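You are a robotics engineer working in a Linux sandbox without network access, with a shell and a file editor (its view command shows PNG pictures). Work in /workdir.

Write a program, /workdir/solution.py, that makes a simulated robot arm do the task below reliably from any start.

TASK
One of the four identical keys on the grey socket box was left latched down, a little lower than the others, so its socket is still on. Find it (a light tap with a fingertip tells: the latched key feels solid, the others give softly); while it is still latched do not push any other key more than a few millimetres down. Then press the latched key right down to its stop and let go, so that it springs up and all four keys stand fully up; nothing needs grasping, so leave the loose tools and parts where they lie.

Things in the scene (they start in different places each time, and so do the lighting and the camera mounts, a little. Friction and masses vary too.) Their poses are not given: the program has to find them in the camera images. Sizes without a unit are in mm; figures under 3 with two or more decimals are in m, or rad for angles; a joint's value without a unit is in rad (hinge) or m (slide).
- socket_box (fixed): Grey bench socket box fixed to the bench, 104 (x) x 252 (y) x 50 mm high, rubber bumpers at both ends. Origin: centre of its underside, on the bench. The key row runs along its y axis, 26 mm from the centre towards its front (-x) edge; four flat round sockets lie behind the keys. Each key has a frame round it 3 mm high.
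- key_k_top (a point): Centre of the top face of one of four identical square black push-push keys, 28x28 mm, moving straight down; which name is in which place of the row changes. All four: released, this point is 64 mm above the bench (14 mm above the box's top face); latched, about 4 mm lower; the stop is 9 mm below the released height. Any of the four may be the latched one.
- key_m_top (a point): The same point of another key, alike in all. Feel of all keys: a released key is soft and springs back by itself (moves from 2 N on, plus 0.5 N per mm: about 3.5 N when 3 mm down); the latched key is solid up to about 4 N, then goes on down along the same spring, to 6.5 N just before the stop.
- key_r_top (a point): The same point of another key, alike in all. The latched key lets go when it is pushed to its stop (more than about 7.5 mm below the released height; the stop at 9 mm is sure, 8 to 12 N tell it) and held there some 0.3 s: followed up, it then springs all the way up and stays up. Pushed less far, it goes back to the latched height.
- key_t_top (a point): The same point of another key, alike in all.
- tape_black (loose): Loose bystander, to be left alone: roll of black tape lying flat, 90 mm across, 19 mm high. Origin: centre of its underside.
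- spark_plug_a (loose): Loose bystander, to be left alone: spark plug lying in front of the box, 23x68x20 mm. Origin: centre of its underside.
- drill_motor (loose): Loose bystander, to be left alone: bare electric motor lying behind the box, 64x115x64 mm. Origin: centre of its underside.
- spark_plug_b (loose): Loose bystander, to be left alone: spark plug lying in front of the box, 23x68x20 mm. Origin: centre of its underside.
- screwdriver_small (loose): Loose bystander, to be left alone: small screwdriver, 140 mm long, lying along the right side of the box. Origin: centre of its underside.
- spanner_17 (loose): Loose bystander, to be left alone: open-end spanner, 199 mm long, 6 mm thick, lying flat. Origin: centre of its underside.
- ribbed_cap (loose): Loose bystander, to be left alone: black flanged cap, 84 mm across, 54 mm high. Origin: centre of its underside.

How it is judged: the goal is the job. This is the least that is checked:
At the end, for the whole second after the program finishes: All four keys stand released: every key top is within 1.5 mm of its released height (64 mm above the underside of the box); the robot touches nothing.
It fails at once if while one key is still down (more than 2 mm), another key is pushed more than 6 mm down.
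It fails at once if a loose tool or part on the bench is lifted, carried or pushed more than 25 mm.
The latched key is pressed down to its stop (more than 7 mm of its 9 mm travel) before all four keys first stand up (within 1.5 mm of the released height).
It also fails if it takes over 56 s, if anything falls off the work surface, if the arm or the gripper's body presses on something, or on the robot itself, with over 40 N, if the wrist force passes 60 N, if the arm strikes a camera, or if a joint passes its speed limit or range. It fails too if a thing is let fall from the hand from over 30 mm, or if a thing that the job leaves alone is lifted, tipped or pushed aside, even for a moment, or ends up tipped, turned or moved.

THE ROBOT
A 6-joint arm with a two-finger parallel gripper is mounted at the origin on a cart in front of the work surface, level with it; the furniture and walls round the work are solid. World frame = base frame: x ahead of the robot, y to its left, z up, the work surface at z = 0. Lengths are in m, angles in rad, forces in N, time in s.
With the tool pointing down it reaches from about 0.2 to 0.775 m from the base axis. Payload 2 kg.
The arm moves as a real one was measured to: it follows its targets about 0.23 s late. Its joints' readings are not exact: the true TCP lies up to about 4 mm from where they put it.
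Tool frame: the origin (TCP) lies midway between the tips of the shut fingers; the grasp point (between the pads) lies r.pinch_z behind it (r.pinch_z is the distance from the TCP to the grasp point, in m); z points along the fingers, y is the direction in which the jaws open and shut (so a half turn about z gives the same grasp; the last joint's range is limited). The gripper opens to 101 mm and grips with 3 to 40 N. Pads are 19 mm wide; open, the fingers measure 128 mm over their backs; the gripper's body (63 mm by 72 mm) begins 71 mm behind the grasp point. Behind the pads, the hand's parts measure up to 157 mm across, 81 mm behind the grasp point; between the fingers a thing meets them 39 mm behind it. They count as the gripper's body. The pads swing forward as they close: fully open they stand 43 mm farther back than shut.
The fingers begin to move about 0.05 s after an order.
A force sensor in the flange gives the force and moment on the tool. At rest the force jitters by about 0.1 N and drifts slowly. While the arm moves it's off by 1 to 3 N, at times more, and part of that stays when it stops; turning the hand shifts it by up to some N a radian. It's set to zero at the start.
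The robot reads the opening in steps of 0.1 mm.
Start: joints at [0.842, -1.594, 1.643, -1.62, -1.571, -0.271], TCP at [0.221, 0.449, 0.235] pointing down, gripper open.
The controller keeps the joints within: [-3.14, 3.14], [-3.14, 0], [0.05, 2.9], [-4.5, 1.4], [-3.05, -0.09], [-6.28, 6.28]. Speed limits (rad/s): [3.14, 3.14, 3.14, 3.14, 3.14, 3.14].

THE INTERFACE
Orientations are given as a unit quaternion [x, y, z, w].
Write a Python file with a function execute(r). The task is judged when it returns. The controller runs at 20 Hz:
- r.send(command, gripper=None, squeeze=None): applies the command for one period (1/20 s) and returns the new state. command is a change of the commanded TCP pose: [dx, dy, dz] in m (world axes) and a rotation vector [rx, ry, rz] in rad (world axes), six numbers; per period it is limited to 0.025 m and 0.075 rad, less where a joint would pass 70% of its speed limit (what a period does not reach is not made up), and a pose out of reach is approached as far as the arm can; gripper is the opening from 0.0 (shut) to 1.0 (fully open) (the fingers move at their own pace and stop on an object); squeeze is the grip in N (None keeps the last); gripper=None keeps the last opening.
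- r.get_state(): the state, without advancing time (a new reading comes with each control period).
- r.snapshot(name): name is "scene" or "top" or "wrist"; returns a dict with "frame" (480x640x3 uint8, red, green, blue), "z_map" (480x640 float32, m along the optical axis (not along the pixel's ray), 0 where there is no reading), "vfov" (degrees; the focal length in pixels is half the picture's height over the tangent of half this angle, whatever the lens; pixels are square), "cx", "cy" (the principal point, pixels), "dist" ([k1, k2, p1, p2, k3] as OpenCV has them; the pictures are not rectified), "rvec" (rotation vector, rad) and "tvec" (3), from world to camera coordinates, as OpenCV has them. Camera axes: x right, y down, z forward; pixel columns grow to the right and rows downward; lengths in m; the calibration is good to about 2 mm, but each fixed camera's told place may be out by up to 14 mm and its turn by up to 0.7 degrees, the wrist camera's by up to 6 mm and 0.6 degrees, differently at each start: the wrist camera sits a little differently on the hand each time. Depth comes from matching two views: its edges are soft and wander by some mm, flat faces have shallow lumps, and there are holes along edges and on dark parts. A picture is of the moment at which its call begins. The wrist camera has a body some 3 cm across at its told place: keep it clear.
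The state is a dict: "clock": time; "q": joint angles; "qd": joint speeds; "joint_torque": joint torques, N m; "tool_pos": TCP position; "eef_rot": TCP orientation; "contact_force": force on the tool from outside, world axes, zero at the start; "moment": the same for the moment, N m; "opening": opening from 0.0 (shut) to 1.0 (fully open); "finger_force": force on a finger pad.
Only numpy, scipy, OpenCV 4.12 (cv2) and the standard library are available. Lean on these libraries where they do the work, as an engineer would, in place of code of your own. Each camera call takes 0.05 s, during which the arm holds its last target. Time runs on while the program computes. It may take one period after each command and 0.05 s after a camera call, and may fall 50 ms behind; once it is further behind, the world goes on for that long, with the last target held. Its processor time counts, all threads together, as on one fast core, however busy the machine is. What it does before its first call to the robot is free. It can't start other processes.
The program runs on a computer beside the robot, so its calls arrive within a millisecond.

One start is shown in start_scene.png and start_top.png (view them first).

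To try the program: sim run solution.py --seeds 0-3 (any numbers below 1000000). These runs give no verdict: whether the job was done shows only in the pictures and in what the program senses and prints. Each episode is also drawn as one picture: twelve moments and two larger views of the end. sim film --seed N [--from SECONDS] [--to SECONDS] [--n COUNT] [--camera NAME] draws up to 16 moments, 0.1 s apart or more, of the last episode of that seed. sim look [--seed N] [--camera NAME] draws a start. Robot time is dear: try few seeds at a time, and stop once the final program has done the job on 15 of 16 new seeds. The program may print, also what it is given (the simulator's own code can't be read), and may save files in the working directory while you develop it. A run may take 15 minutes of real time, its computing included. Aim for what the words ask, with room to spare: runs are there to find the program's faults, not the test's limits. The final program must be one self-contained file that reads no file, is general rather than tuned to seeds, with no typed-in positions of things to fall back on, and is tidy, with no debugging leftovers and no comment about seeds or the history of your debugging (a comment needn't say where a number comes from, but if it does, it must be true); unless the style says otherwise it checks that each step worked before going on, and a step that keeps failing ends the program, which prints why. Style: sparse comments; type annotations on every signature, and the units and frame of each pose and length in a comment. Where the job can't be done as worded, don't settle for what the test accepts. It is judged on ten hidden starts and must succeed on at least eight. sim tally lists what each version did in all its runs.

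View /workdir/start_scene.png

View /workdir/start_top.png

```bash
cd /workdir; ls -la; sim --help; sim run --help; sim look --help; sim film --help
```

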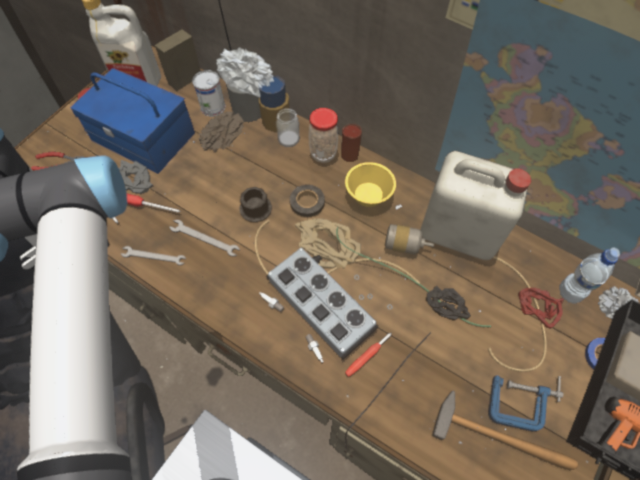

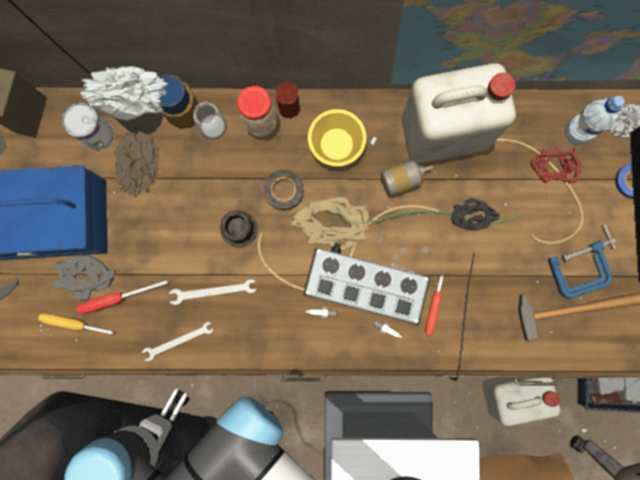

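```text
total 820
drwxr-xr-x  3 agent agent   4096 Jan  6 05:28 .
drwxr-xr-x 23 root  root    4096 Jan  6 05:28 ..
drwxr-xr-x  2 agent agent   4096 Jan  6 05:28 pics
-rw-r--r--  1 agent agent 357539 Jan  1  1970 start_scene.png
-rw-r--r--  1 agent agent 466405 Jan  1  1970 start_top.png
usage: sim [-h] {run,look,film,tally} ...

positional arguments:
  {run,look,film,tally}

options:
  -h, --help            show this help message and exit
usage: sim run [-h] [--seeds SEEDS] [--film] program

positional arguments:
  program

options:
  -h, --help     show this help message and exit
  --seeds SEEDS
  --film
usage: sim look [-h] [--seed SEED] [--camera CAMERA]

options:
  -h, --help       show this help message and exit
  --seed SEED
  --camera CAMERA
usage: sim film [-h] [--seed SEED] [--from START] [--to STOP] [--n N]
                [--camera CAMERA]

options:
  -h, --help       show this help message and exit
  --seed SEED
  --from START
  --to STOP
  --n N
  --camera CAMERA
```

```bash
cd /workdir; mkdir -p data; cat > probe.py <<'E'
import numpy as np, pickle, time
def execute(r):
    s=r.get_state(); print(s, r.pinch_z)
    d={n:r.snapshot(n) for n in ("top","scene","wrist")}
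    for n in d: print(n,{k:v for k,v in d[n].items() if k not in("frame","z_map")})
    d['s']=s
    pickle.dump(d,open(f"data/p_{time.time_ns()}.pkl","wb"))
E
sim run probe.py --seeds 0-3; ls data pics; python -c "import matplotlib; print('mpl')"; nproc
```

```text
seed 0: ran (1.45 s)
  peaks (forces smoothed over 0.04 s; joint_speed as a share of its limit): {'wrist_N': 0.01, 'joint_speed': 0.0}
  printed:
    {'clock': 0.0, 'q': array([ 0.841692, -1.5939  ,  1.6434  , -1.6203  , -1.5708  , -0.271308]), 'qd': array([ 1.08218000e-03, -5.19607659e-04, -2.24681414e-03, -5.80918349e-04,
           -1.56757385e-03, -7.29915077e-05]), 'joint_torque': array([ 3.88032054e-02, -2.11344391e+01, -2.24968897e+01, -2.44316758e+00,
           -9.38304022e-03,  1.90694105e-02]), 'tool_pos': array([0.22097894, 0.44851048, 0.23499387]), 'eef_rot': array([8.49109069e-01, 5.28217558e-01, 2.27913075e-06, 1.24570498e-06]), 'contact_force': array([0., 0., 0.]), 'moment': array([-5.97932999e-05, -8.41310832e-04,  5.08917672e-04]), 'finger_force': 0.0, 'opening': 1.0003174603174603} 0.015
    top {'vfov': 42.72265336409334, 'cx': 326.9892038743315, 'cy': 243.9626729258103, 'dist': array([0.01899458, 0.        , 0.        , 0.        , 0.        ]), 'rvec': array([ 2.1482849 , -2.15464577,  0.14872368]), 'tvec': array([0.16919032, 0.58915974, 1.30583432])}
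    scene {'vfov': 53.88181893547256, 'cx': 320.7007916104607, 'cy': 249.10841746147958, 'dist': array([-0.1154522,  0.       ,  0.       ,  0.       ,  0.       ]), 'rvec': array([ 2.37076053, -1.28972004,  0.28189655]), 'tvec': array([-0.18469685,  0.50983969,  0.89622848])}
    wrist {'vfov': 61.5970901956125, 'cx': 318.95435490085634, 'cy': 237.7262099421332, 'dist': array([-0.04619765,  0.        ,  0.        ,  0.        ,  0.        ]), 'rvec': array([-2.69161851,  0.62722751,  0.12225483]), 'tvec': array([0.00667173, 0.388117  , 0.59861188])}
seed 1: ran (1.45 s)
  peaks (forces smoothed over 0.04 s; joint_speed as a share of its limit): {'wrist_N': 0.01, 'joint_speed': 0.0}
  printed:
    {'clock': 0.0, 'q': array([ 0.841704, -1.5939  ,  1.6434  , -1.6203  , -1.5708  , -0.271296]), 'qd': array([-0.0002389 ,  0.00041166, -0.00196505,  0.00013466,  0.00210858,
            0.00159391]), 'joint_torque': array([  0.04914071, -21.19694992, -22.47329597,  -2.43608816,
             0.04329456,   0.04439346]), 'tool_pos': array([0.22097356, 0.44851313, 0.23499387]), 'eef_rot': array([8.49109069e-01, 5.28217558e-01, 2.27914570e-06, 1.24567763e-06]), 'contact_force': array([0., 0., 0.]), 'moment': array([0.00975127, 0.00650047, 0.00367439]), 'finger_force': 0.0, 'opening': 1.0003174603174603} 0.015
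    top {'vfov': 42.72265336409334, 'cx': 326.9892038743315, 'cy': 243.9626729258103, 'dist': array([0.01899458, 0.        , 0.        , 0.        , 0.        ]), 'rvec': array([ 2.14297145, -2.18398584,  0.12219793]), 'tvec': array([0.17073763, 0.54389699, 1.30982448])}
    scene {'vfov': 53.88181893547256, 'cx': 320.7007916104607, 'cy': 249.10841746147958, 'dist': array([-0.1154522,  0.       ,  0.       ,  0.       ,  0.       ]), 'rvec': array([ 2.37226844, -1.25448784,  0.31119626]), 'tvec': array([-0.19882326,  0.54574461,  0.8661357 ])}
    wrist {'vfov': 61.5970901956125, 'cx': 318.95435490085634, 'cy': 237.7262099421332, 'dist': array([-0.04619765,  0.        ,  0.        ,  0.        ,  0.        ]), 'rvec': array([-2.69161851,  0.62722751,  0.12225483]), 'tvec': array([0.0066697 , 0.38811739, 0.59860953])}
seed 2: ran (1.45 s)
  peaks (forces smoothed over 0.04 s; joint_speed as a share of its limit): {'wrist_N': 0.01, 'joint_speed': 0.0}
  printed:
    {'clock': 0.0, 'q': array([ 0.841704, -1.5939  ,  1.6434  , -1.6203  , -1.5708  , -0.271296]), 'qd': array([-0.00047713, -0.00078109,  0.00088115,  0.00090344,  0.00118291,
           -0.00147771]), 'joint_torque': array([ 3.89744569e-02, -2.12389704e+01, -2.24987527e+01, -2.44411791e+00,
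           -5.05750260e-03, -3.43373961e-02]), 'tool_pos': array([0.22097356, 0.44851313, 0.23499387]), 'eef_rot': array([8.49109069e-01, 5.28217558e-01, 2.27914570e-06, 1.24567763e-06]), 'contact_force': array([0., 0., 0.]), 'moment': array([-0.00014969,  0.00141665,  0.00106828]), 'finger_force': 0.0, 'opening': 1.0003174603174603} 0.015
    top {'vfov': 42.72265336409334, 'cx': 326.9892038743315, 'cy': 243.9626729258103, 'dist': array([0.01899458, 0.        , 0.        , 0.        , 0.        ]), 'rvec': array([ 2.11389945, -2.18063418,  0.13948039]), 'tvec': array([0.17511812, 0.57163638, 1.33372512])}
    scene {'vfov': 53.88181893547256, 'cx': 320.7007916104607, 'cy': 249.10841746147958, 'dist': array([-0.1154522,  0.       ,  0.       ,  0.       ,  0.       ]), 'rvec': array([ 2.38334913, -1.25728624,  0.30367536]), 'tvec': array([-0.19556201,  0.51073135,  0.89195491])}
    wrist {'vfov': 61.5970901956125, 'cx': 318.95435490085634, 'cy': 237.7262099421332, 'dist': array([-0.04619765,  0.        ,  0.        ,  0.        ,  0.        ]), 'rvec': array([-2.69161851,  0.62722751,  0.12225483]), 'tvec': array([0.00666629, 0.38812155, 0.5986083 ])}
seed 3: ran (1.45 s)
  peaks (forces smoothed over 0.04 s; joint_speed as a share of its limit): {'wrist_N': 0.01, 'joint_speed': 0.0}
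  printed:
    {'clock': 0.0, 'q': array([ 0.841704, -1.5939  ,  1.6434  , -1.6203  , -1.5708  , -0.271296]), 'qd': array([-0.00079175,  0.00102941, -0.00012463,  0.00128373, -0.00035205,
           -0.00102908]), 'joint_torque': array([-9.24086769e-04, -2.13095689e+01, -2.25094922e+01, -2.39063640e+00,
            1.74376514e-02, -6.83499591e-03]), 'tool_pos': array([0.22097356, 0.44851313, 0.23499387]), 'eef_rot': array([8.49109069e-01, 5.28217558e-01, 2.27914570e-06, 1.24567763e-06]), 'contact_force': array([0., 0., 0.]), 'moment': array([-0.00767663,  0.00120237,  0.00585209]), 'finger_force': 0.0, 'opening': 1.0003174603174603} 0.015
    top {'vfov': 42.72265336409334, 'cx': 326.9892038743315, 'cy': 243.9626729258103, 'dist': array([0.01899458, 0.        , 0.        , 0.        , 0.        ]), 'rvec': array([ 2.14701182, -2.17314813,  0.13064282]), 'tvec': array([0.15534387, 0.56586935, 1.33580898])}
    scene {'vfov': 53.88181893547256, 'cx': 320.7007916104607, 'cy': 249.10841746147958, 'dist': array([-0.1154522,  0.       ,  0.       ,  0.       ,  0.       ]), 'rvec': array([ 2.42333119, -1.18022718,  0.314282  ]), 'tvec': array([-0.21722136,  0.51750613,  0.88857523])}
    wrist {'vfov': 61.5970901956125, 'cx': 318.95435490085634, 'cy': 237.7262099421332, 'dist': array([-0.04619765,  0.        ,  0.        ,  0.        ,  0.        ]), 'rvec': array([-2.69161851,  0.62722751,  0.12225483]), 'tvec': array([0.0066701 , 0.38811805, 0.59861058])}
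4 run
data:
p_1799213358430976023.pkl
p_1799213358479778216.pkl
p_1799213358536327770.pkl
p_1799213358788139636.pkl

pics:
4
Traceback (most recent call last):
  File "<string>", line 1, in <module>
    import matplotlib; print('mpl')
    ^^^^^^^^^^^^^^^^^
ModuleNotFoundError: No module named 'matplotlib'
```

```bash
cd /workdir; cat > an.py <<'E'
import numpy as np, pickle, glob, cv2
from scipy.spatial.transform import Rotation as R
def cloud(s):
    h,w=s['z_map'].shape; f=h/2/np.tan(np.radians(s['vfov'])/2)
    K=np.array([[f,0,s['cx']],[0,f,s['cy']],[0,0,1]])
    uv=np.stack(np.meshgrid(np.arange(w),np.arange(h)),-1).reshape(-1,1,2).astype(np.float32)
    n=cv2.undistortPoints(uv,K,s['dist']).reshape(h,w,2)
    P=np.dstack([n,np.ones((h,w))])*s['z_map'][...,None]
    Rm=cv2.Rodrigues(s['rvec'])[0]
    return (P-s['tvec'])@Rm
if __name__=="__main__":
    rows=[]
    for f in sorted(glob.glob('data/p_*')):
        d=pickle.load(open(f,'rb')); s=d['top']; P=cloud(s)
        z=cv2.applyColorMap(np.clip((P[...,2]+.02)/.12*255,0,255).astype(np.uint8),cv2.COLORMAP_JET); z[s['z_map']==0]=0
        rows.append(np.hstack([s['frame'][...,::-1],z,d['wrist']['frame'][...,::-1]]))
        w=d['wrist']; Rm=cv2.Rodrigues(w['rvec'])[0]; c=-Rm.T@w['tvec']; T=R.from_quat(d['s']['eef_rot']).as_matrix()
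        print(T.T@(c-d['s']['tool_pos']), T.T@Rm.T)
        for n in ('top','scene'): print(n,-cv2.Rodrigues(d[n]['rvec'])[0].T@d[n]['tvec'])
    cv2.imwrite('a.png',np.vstack(rows))
E
python an.py
```

View /workdir/a.png

```text
[ 0.08465703 -0.00664317 -0.17385178] [[-7.75779674e-05 -9.26679376e-01 -3.75852801e-01]
 [ 9.99999995e-01 -9.78048250e-05  3.47363306e-05]
 [-6.89496586e-05 -3.75852797e-01  9.26679379e-01]]
top [0.40405666 0.15089912 1.39380527]
scene [ 0.15630737 -0.13143008  1.03094995]
[ 0.08465602 -0.00664277 -0.17385106] [[-7.75779674e-05 -9.26679376e-01 -3.75852801e-01]
 [ 9.99999995e-01 -9.78048250e-05  3.47363306e-05]
 [-6.89496586e-05 -3.75852797e-01  9.26679379e-01]]
top [0.39645217 0.16217762 1.36276907]
scene [ 0.17101187 -0.13033721  1.02045385]
[ 0.08465655 -0.0066508  -0.17385338] [[-7.75779674e-05 -9.26679376e-01 -3.75852801e-01]
 [ 9.99999995e-01 -9.78048134e-05  3.47363022e-05]
 [-6.89496279e-05 -3.75852796e-01  9.26679379e-01]]
top [0.40657015 0.16984834 1.37360478]
scene [ 0.15137985 -0.15105882  1.02544639]
[ 0.08465942 -0.00663936 -0.17384835] [[-7.75779674e-05 -9.26679376e-01 -3.75852801e-01]
 [ 9.99999995e-01 -9.78048250e-05  3.47363306e-05]
 [-6.89496586e-05 -3.75852797e-01  9.26679379e-01]]
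top [0.38973723 0.15082721 1.40057604]
scene [ 0.14415131 -0.14491296  1.02610682]
```

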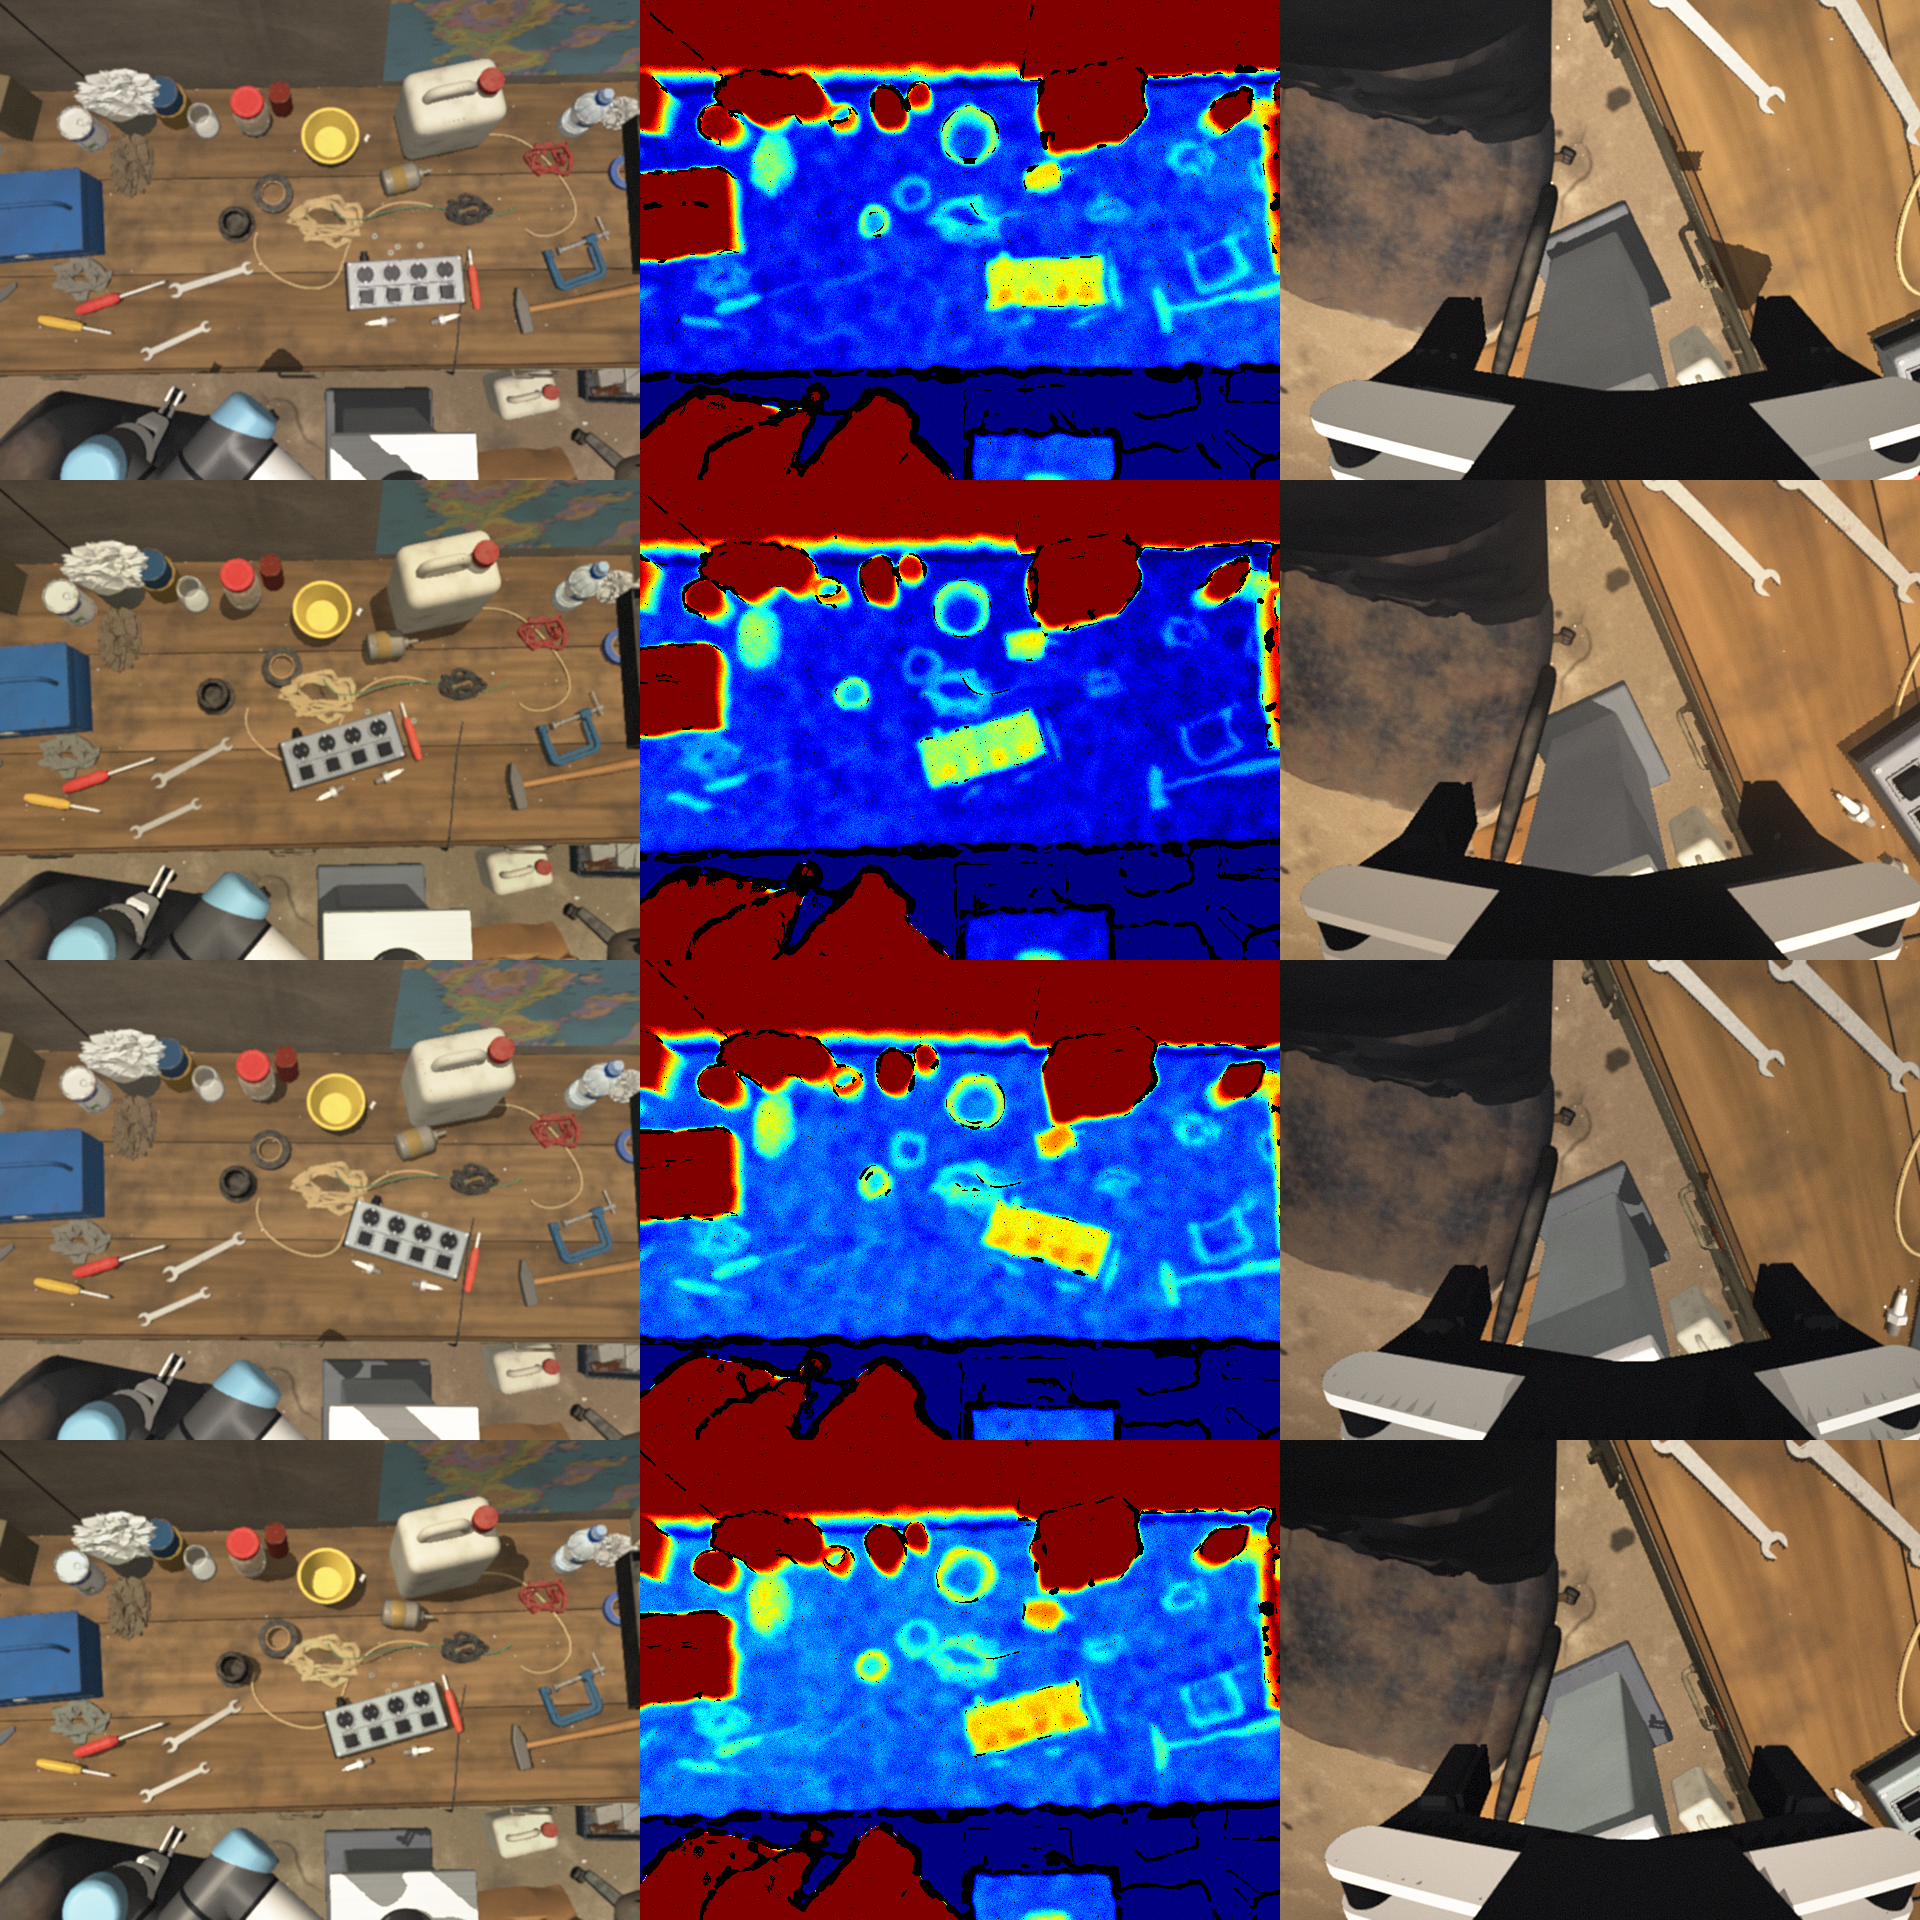

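```bash
cd /workdir; cat > base.py <<'E'
import cv2
import numpy as np
from scipy.spatial.transform import Rotation

DT=0.05
BOX_SIZE=(0.104,0.252); BOX_TOP=0.05
def intr(s):
    h=s['z_map'].shape[0]; f=h/2/np.tan(np.radians(s['vfov'])/2)
    return np.array([[f,0,s['cx']],[0,f,s['cy']],[0,0,1]])
def cloud(s):
    h,w=s['z_map'].shape
    uv=np.stack(np.meshgrid(np.arange(w),np.arange(h)),-1).reshape(-1,1,2).astype(np.float32)
    n=cv2.undistortPoints(uv,intr(s),s['dist']).reshape(h,w,2)
    P=np.dstack([n,np.ones((h,w))])*s['z_map'][...,None]
    return (P-s['tvec'])@cv2.Rodrigues(s['rvec'])[0]
def find_box(s):
    P=cloud(s); ok=s['z_map']>0
    pts=P[ok&(np.abs(P[...,2])<0.03)][::20]
    A=np.c_[pts[:,:2],np.ones(len(pts))]; keep=np.ones(len(pts),bool)
    for tol in (.015,.008,.005,.004):
        c=np.linalg.lstsq(A[keep],pts[keep,2],rcond=None)[0]; keep=np.abs(A@c-pts[:,2])<tol
    H=P[...,2]-P[...,:2]@c[:2]-c[2]
    m=(ok&(H>.036)&(H<.08)).astype(np.uint8)
    m=cv2.morphologyEx(m,cv2.MORPH_CLOSE,np.ones((3,3),np.uint8))
    m=cv2.morphologyEx(m,cv2.MORPH_OPEN,cv2.getStructuringElement(cv2.MORPH_ELLIPSE,(15,15)))
    n,l=cv2.connectedComponents(m); best=None
    for i in range(1,n):
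        q=P[(l==i)&ok][:,:2].astype(np.float32)
        ce,(a,b),an=cv2.minAreaRect(q); an=np.radians(an)
        if a>b: a,b,an=b,a,an+np.pi/2
        e=abs(a-.104)+abs(b-.252)
        if best is None or e<best[0]: best=(e,np.array(ce),(an+np.pi/2)%np.pi-np.pi/2,a,b)
    return best
def down(yaw): return Rotation.from_euler('z',yaw)*Rotation.from_euler('x',np.pi)
class Arm:
    def __init__(s,r):
        s.r=r; s.s=r.get_state(); s.p=s.s['tool_pos'].copy(); s.R=Rotation.from_quat(s.s['eef_rot']); s.log=[]; s.g=None
    def step(s,p=None,R=None):
        p=s.p if p is None else np.array(p); R=s.R if R is None else R
        s.s=s.r.send(np.r_[p-s.p,(R*s.R.inv()).as_rotvec()],gripper=s.g); s.p,s.R=p,R
        s.log.append(np.r_[s.s['clock'],s.p,s.s['tool_pos'],s.s['contact_force'],s.s['moment'],s.s['finger_force'],s.s['opening']])
    def wait(s,t):
        for _ in range(round(t/DT)): s.step()
    def move(s,p,R=None,v=.25):
        R=s.R if R is None else R; p0,R0=s.p,s.R; rv=(R*R0.inv()).as_rotvec(); d=np.array(p)-p0
        n=int(np.ceil(max(np.linalg.norm(d)/v,np.linalg.norm(rv)/.7,.25)*1.5/DT))
        for i in range(1,n+1):
            u=i/n; u=u*u*(3-2*u); s.step(p0+u*d,Rotation.from_rotvec(u*rv)*R0)
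E
cat > probe2.py <<'E'
import pickle,time
def execute(r):
    top=r.snapshot('top'); b=find_box(top); print(b)
    a=Arm(r); c,yaw=b[1],b[2]; ex=np.array([np.cos(yaw),np.sin(yaw)])
    d={'top':top,'b':b,'w':[]}
    for g,off,z in((1,-.026,.14),(0,-.06,.13),(0,-.05,.09)):
        a.g=g
        a.move(np.r_[c+off*ex,z],down(yaw)); a.wait(1.0)
        print(a.s['clock'],a.p-a.s['tool_pos'],a.s['q'],a.s['contact_force'],a.s['opening'])
        d['w'].append((r.snapshot('wrist'),r.snapshot('wrist'),a.s))
    d['log']=np.array(a.log)
    pickle.dump(d,open(f"data/q_{time.time_ns()}.pkl","wb"))
E
python - <<'E'
from base import *
import pickle,glob,time
for f in sorted(glob.glob('data/p_*')):
    t=time.time();print(find_box(pickle.load(open(f,'rb'))['top']),time.time()-t)
E
cat base.py probe2.py > run2.py; sim run run2.py --seeds 1-2
python - <<'E'
from base import *
import pickle,glob,time
rows=[]
for f in sorted(glob.glob('data/q_*')):
    d=pickle.load(open(f,'rb')); A=[];B=[]
    for s,_,st in d['w']:
        P=cloud(s); z=cv2.applyColorMap(np.clip((P[...,2]-.035)/.04*255,0,255).astype(np.uint8),cv2.COLORMAP_JET); z[s['z_map']==0]=0
        A.append(s['frame'][...,::-1]);B.append(z)
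    rows+=[np.hstack(A),np.hstack(B)]
cv2.imwrite('a.png',np.vstack(rows))
E
```

View /workdir/a.png

```text
(0.011080852389335635, array([ 0.48294929, -0.02294973]), np.float64(0.021076951785484077), 0.11186270415782928, 0.25521814823150635) 0.05585122108459473
(0.011090404033660892, array([0.49294168, 0.12882975]), np.float64(0.26843373819345717), 0.10798543691635132, 0.25910496711730957) 0.03901076316833496
(0.006376223683357232, array([ 0.51384407, -0.005014  ]), np.float64(-0.2678705961362029), 0.1026475578546524, 0.25702378153800964) 0.03450584411621094
(0.011911562323570254, array([0.49602699, 0.02938982]), np.float64(0.23517225433793976), 0.10466767847537994, 0.2632438838481903) 0.03404998779296875
seed 1: ran (8.0 s)
  peaks (forces smoothed over 0.04 s; joint_speed as a share of its limit): {'wrist_N': 0.6, 'joint_speed': 0.17}
  printed:
    (0.011327980697155002, array([0.49294627, 0.12849881]), np.float64(0.27159021658596005), 0.10754289478063583, 0.25978508591651917)
    3.6 [1.36373799e-06 1.12178194e-06 4.61257850e-06] [-0.02676  -1.595412  1.8915   -1.866876 -1.5708   -0.298356] [-2.90945346 -0.02704129 -0.09522392] 1.0003174603174603
    5.1 [-5.83826693e-06 -1.48950717e-06 -1.40472692e-06] [-0.049968 -1.673208  1.990428 -1.88802  -1.5708   -0.321564] [-2.50250929 -0.16674634 -0.37833415] -0.0
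    6.6 [-3.07831025e-06  3.52953444e-06 -5.60010639e-06] [-0.04278  -1.609656  2.0418   -2.002944 -1.5708   -0.314364] [-2.87943754 -0.20681774  0.21918982] -0.0
seed 2: ran (8.5 s)
  peaks (forces smoothed over 0.04 s; joint_speed as a share of its limit): {'wrist_N': 0.59, 'joint_speed': 0.19}
  printed:
    (0.01231416189670563, array([0.49596751, 0.02967117]), np.float64(0.22782287848045946), 0.10559721291065216, 0.26271694898605347)
    4.1 [ 4.23177476e-06 -2.68539420e-06  2.67316981e-06] [-0.237804 -1.625676  1.920396 -1.865508 -1.5708   -0.465636] [-0.75025341 -0.90843199  0.23286735] 1.0003174603174603
    5.6 [-4.36090977e-06 -3.23630551e-07 -2.76478075e-07] [-0.274224 -1.703232  2.016444 -1.884012 -1.5708   -0.502044] [-0.44352842 -0.66962197  0.04578685] -0.0
    7.1 [-2.15470638e-06 -1.96423441e-06 -3.98030588e-06] [-0.262944 -1.639476  2.069712 -2.001036 -1.570788 -0.490776] [-1.24279765 -0.84632072  0.13843917] -0.0
seed 1 drawn, picture: /workdir/pics/film_6_1.png
seed 2 drawn, picture: /workdir/pics/film_6_2.png
2 run
```

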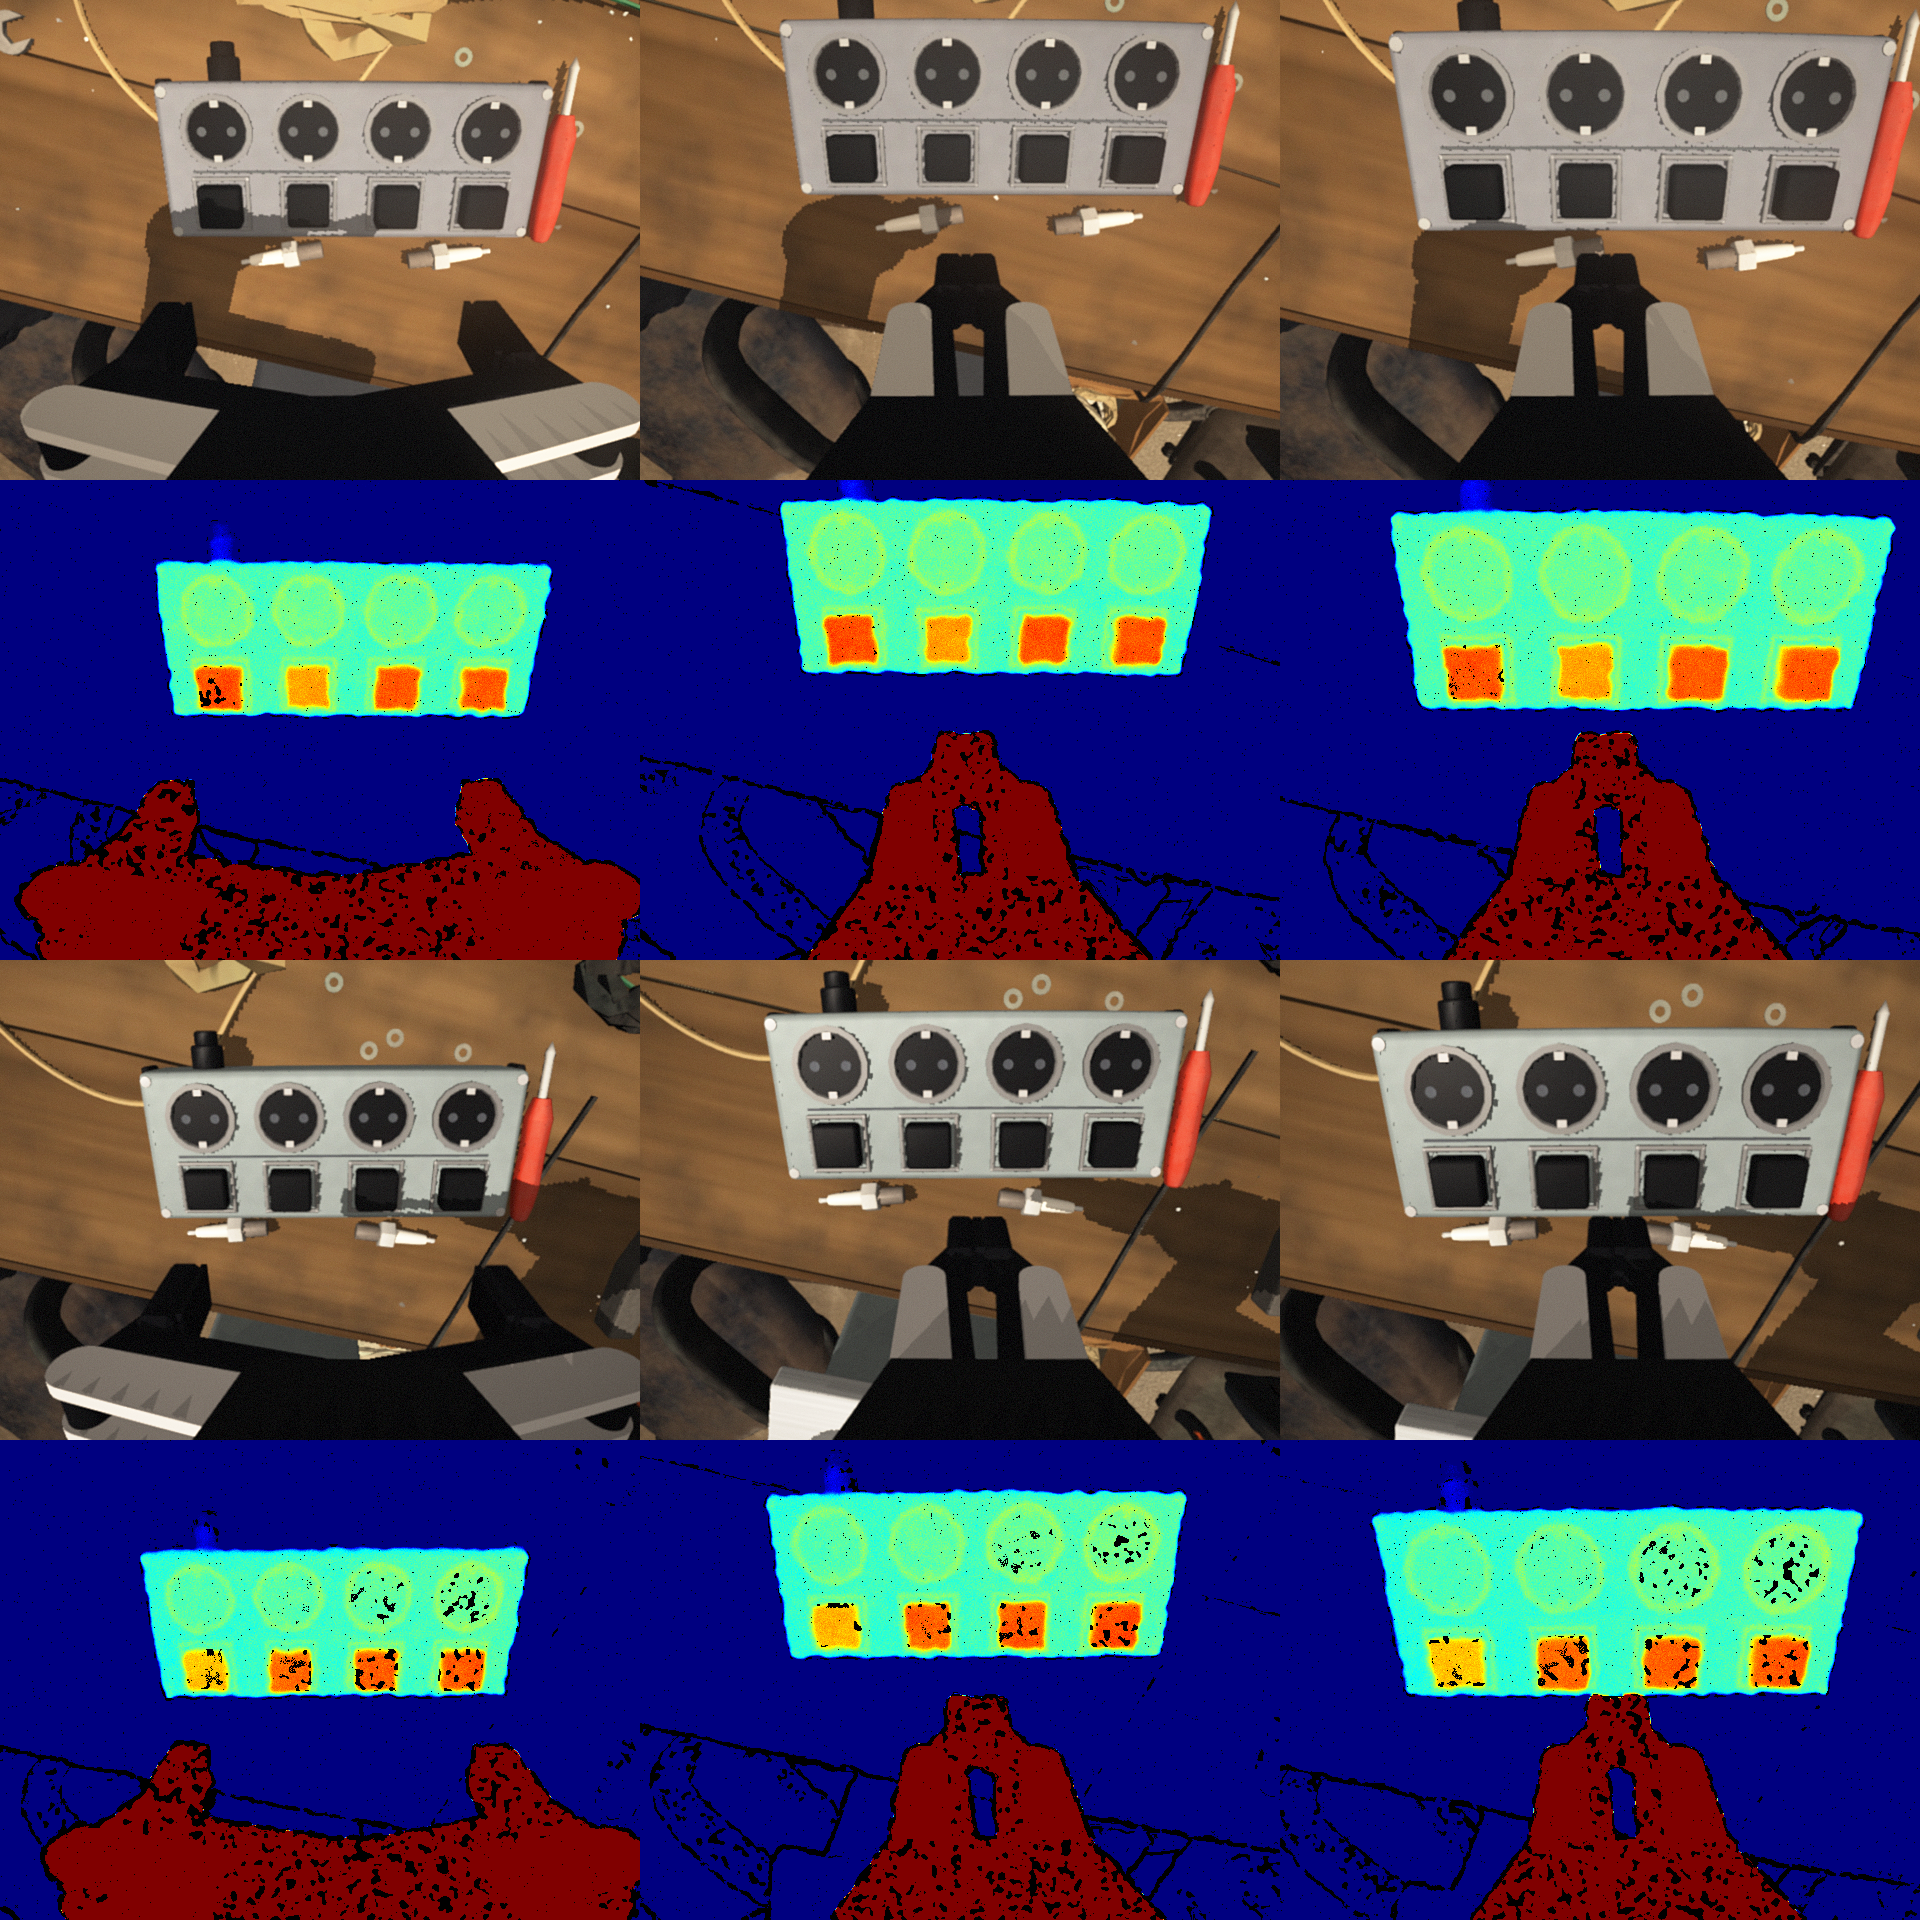

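```bash
cd /workdir; cat >> base.py <<'E'
def plane(pts,tols):
    A=np.c_[pts[:,:2],np.ones(len(pts))]; keep=np.ones(len(pts),bool)
    for tol in tols:
        c=np.linalg.lstsq(A[keep],pts[keep,2],rcond=None)[0]; keep=np.abs(A@c-pts[:,2])<tol
    return c
def keys(s,c,yaw):
    P=cloud(s)[s['z_map']>0]
    Rz=Rotation.from_euler('z',yaw).as_matrix(); L=(P-np.r_[c,0])@Rz
    m=(np.abs(L[:,0])<.08)&(np.abs(L[:,1])<.16)&(np.abs(L[:,2]-.055)<.022); L=L[m]
    pl=plane(L[::5],(.006,.003,.0015,.001,.0007)); H=L[:,2]-L[:,:2]@pl[:2]-pl[2]
    K=L[(H>.007)&(H<.018)]; h=H[(H>.007)&(H<.018)]
    ij=((K[:,:2]+[.08,.16])/.001).astype(int); g=np.zeros((161,321),np.uint8); g[ij[:,0],ij[:,1]]=1
    g=cv2.morphologyEx(g,cv2.MORPH_CLOSE,np.ones((9,9),np.uint8))
    n,l,st,ce=cv2.connectedComponentsWithStats(g); out=[]
    for i in range(1,n):
        if st[i,4]<200: continue
        q=l[ij[:,0],ij[:,1]]==i; hh=np.median(h[q]); t=K[q&(np.abs(h-hh)<.002)]
        lo,hi=np.percentile(t[:,:2],[1,99],axis=0)
        out.append(np.r_[(lo+hi)/2,np.median(t[:,2]),hh,hi-lo])
    out=np.array(sorted(out,key=lambda k:k[1]))
    return out,out[:,:3]@Rz.T+np.r_[c,0]
def tip(s,st):
    T=Rotation.from_quat(st['eef_rot']).as_matrix(); L=(cloud(s)[s['z_map']>0]-st['tool_pos'])@T
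    return L[(np.abs(L[:,0])<.03)&(np.abs(L[:,1])<.035)&(L[:,2]<.012)&(L[:,2]>-.04)]
E
python - <<'E'
from base import *
import pickle,glob,time
np.set_printoptions(precision=1,suppress=True,linewidth=160)
rows=[]
for f in sorted(glob.glob('data/q_*')):
    d=pickle.load(open(f,'rb'))
    for s,_,st in d['w'][1:]:
        print(keys(s,*d['b'][1:3])[0]*1e3)
        L=tip(s,st)*1e3; print(np.percentile(L,[1,50,99],axis=0))
        im=np.zeros((600,1400,3),np.uint8)
        for p in L:
            cv2.circle(im,(int(350+p[1]*10),int(430+p[2]*10)),1,(255,255,255)); cv2.circle(im,(int(1050+p[0]*10),int(430+p[2]*10)),1,(255,255,255))
        for x in(350,1050): cv2.drawMarker(im,(x,430),(0,0,255))
        rows.append(np.hstack([im,cv2.resize(cv2.convertScaleAbs(s['frame'][230:330,280:390,::-1],alpha=2.5),(660,600))]))
    l=d['log']; print(l[::6,[0,7,8,9]].T)
cv2.imwrite('a.png',cv2.resize(np.vstack(rows),None,fx=.6,fy=.6,interpolation=cv2.INTER_AREA))
E
```

View /workdir/a.png

```text
[[ -22.3 -101.7   66.6   13.    26.1   26.3]
 [ -22.   -43.7   66.7   13.    25.5   25.8]
 [ -22.4   13.2   63.7   10.1   25.5   25. ]
 [ -21.5   71.1   66.9   13.1   25.8   26.8]]
[[-17.  -21.  -39.7]
 [  6.   -4.1 -31.9]
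 [  9.   18.4   4.1]]
[[ -21.8 -101.1   66.5   13.1   26.    26.2]
 [ -21.5  -43.7   66.4   13.    25.8   26.6]
 [ -21.5   13.8   63.5   10.1   26.6   25.5]
 [ -21.5   70.9   66.7   13.1   25.6   26.1]]
[[-17.8 -22.7 -39.8]
 [  5.9  -4.2 -31.9]
 [  8.8  27.8   6.3]]
[[ 0.1  0.4  0.7  1.   1.3  1.6  1.9  2.2  2.5  2.8  3.1  3.4  3.8  4.1  4.4  4.7  5.   5.4  5.7  6.   6.3  6.6]
 [ 0.3 -0.  -0.2 -0.7 -1.8 -2.7 -1.4 -1.1 -1.9 -2.9 -3.2 -3.  -2.5 -2.8 -2.8 -2.7 -2.6 -3.  -3.  -3.7 -2.9 -2.9]
 [-0.   0.4  0.5 -0.4 -0.1  2.1  0.3  0.7  0.2 -0.3 -0.1 -0.   0.  -0.2 -0.3 -0.7 -0.7 -1.1 -0.8 -0.9 -0.5 -0.2]
 [ 0.1  0.7 -1.2  1.6  2.2 -1.7  1.5 -1.5  0.1  0.5  0.3  0.5  0.1 -0.4  0.4 -0.1  0.1  0.5 -0.9  0.5  0.2  0.2]]
[[-37.6 -89.2  67.   13.   25.7  26.4]
 [-37.8 -31.6  66.4  13.   26.4  25.8]
 [-38.6  25.9  66.   12.9  25.7  25.1]
 [-39.5  83.1  62.8  10.1  25.   25.8]]
[[-19.2 -20.3 -39.7]
 [  3.4   1.5 -31.5]
 [  7.1  19.3   4. ]]
[[-37.3 -88.8  66.5  13.1  25.5  27. ]
 [-38.3  -3.3  66.   13.1  26.2  81.7]
 [-39.2  83.2  62.2  10.   25.8  26.9]]
[[-20.5 -22.3 -39.7]
 [  3.9   0.5 -31. ]
 [  7.   24.5   5.3]]
[[ 0.1  0.4  0.7  1.   1.3  1.6  1.9  2.2  2.5  2.8  3.1  3.4  3.7  4.   4.4  4.7  5.   5.3  5.6  6.   6.3  6.6  6.9]
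 [ 0.1 -0.5  0.9 -0.3 -0.1 -0.  -1.3 -1.  -0.8 -1.6 -0.6 -0.8 -0.9 -0.7 -0.3 -1.  -0.7 -0.5 -0.4 -1.1  0.1 -1.5 -1. ]
 [-0.1  0.4  0.9  0.9 -1.9  1.2 -0.9  1.  -0.9 -0.8 -0.4 -0.7 -0.8 -0.6 -0.5 -1.5 -0.7 -0.6 -0.7 -1.2 -1.3 -1.3 -0.8]
 [-0.2 -0.4  0.6  1.3 -0.5 -0.6  2.4 -1.1 -0.1 -1.7 -0.5  0.1  0.4  0.5  0.1  0.9 -0.6 -0.1  0.   0.5 -0.4  0.   0.2]]
```

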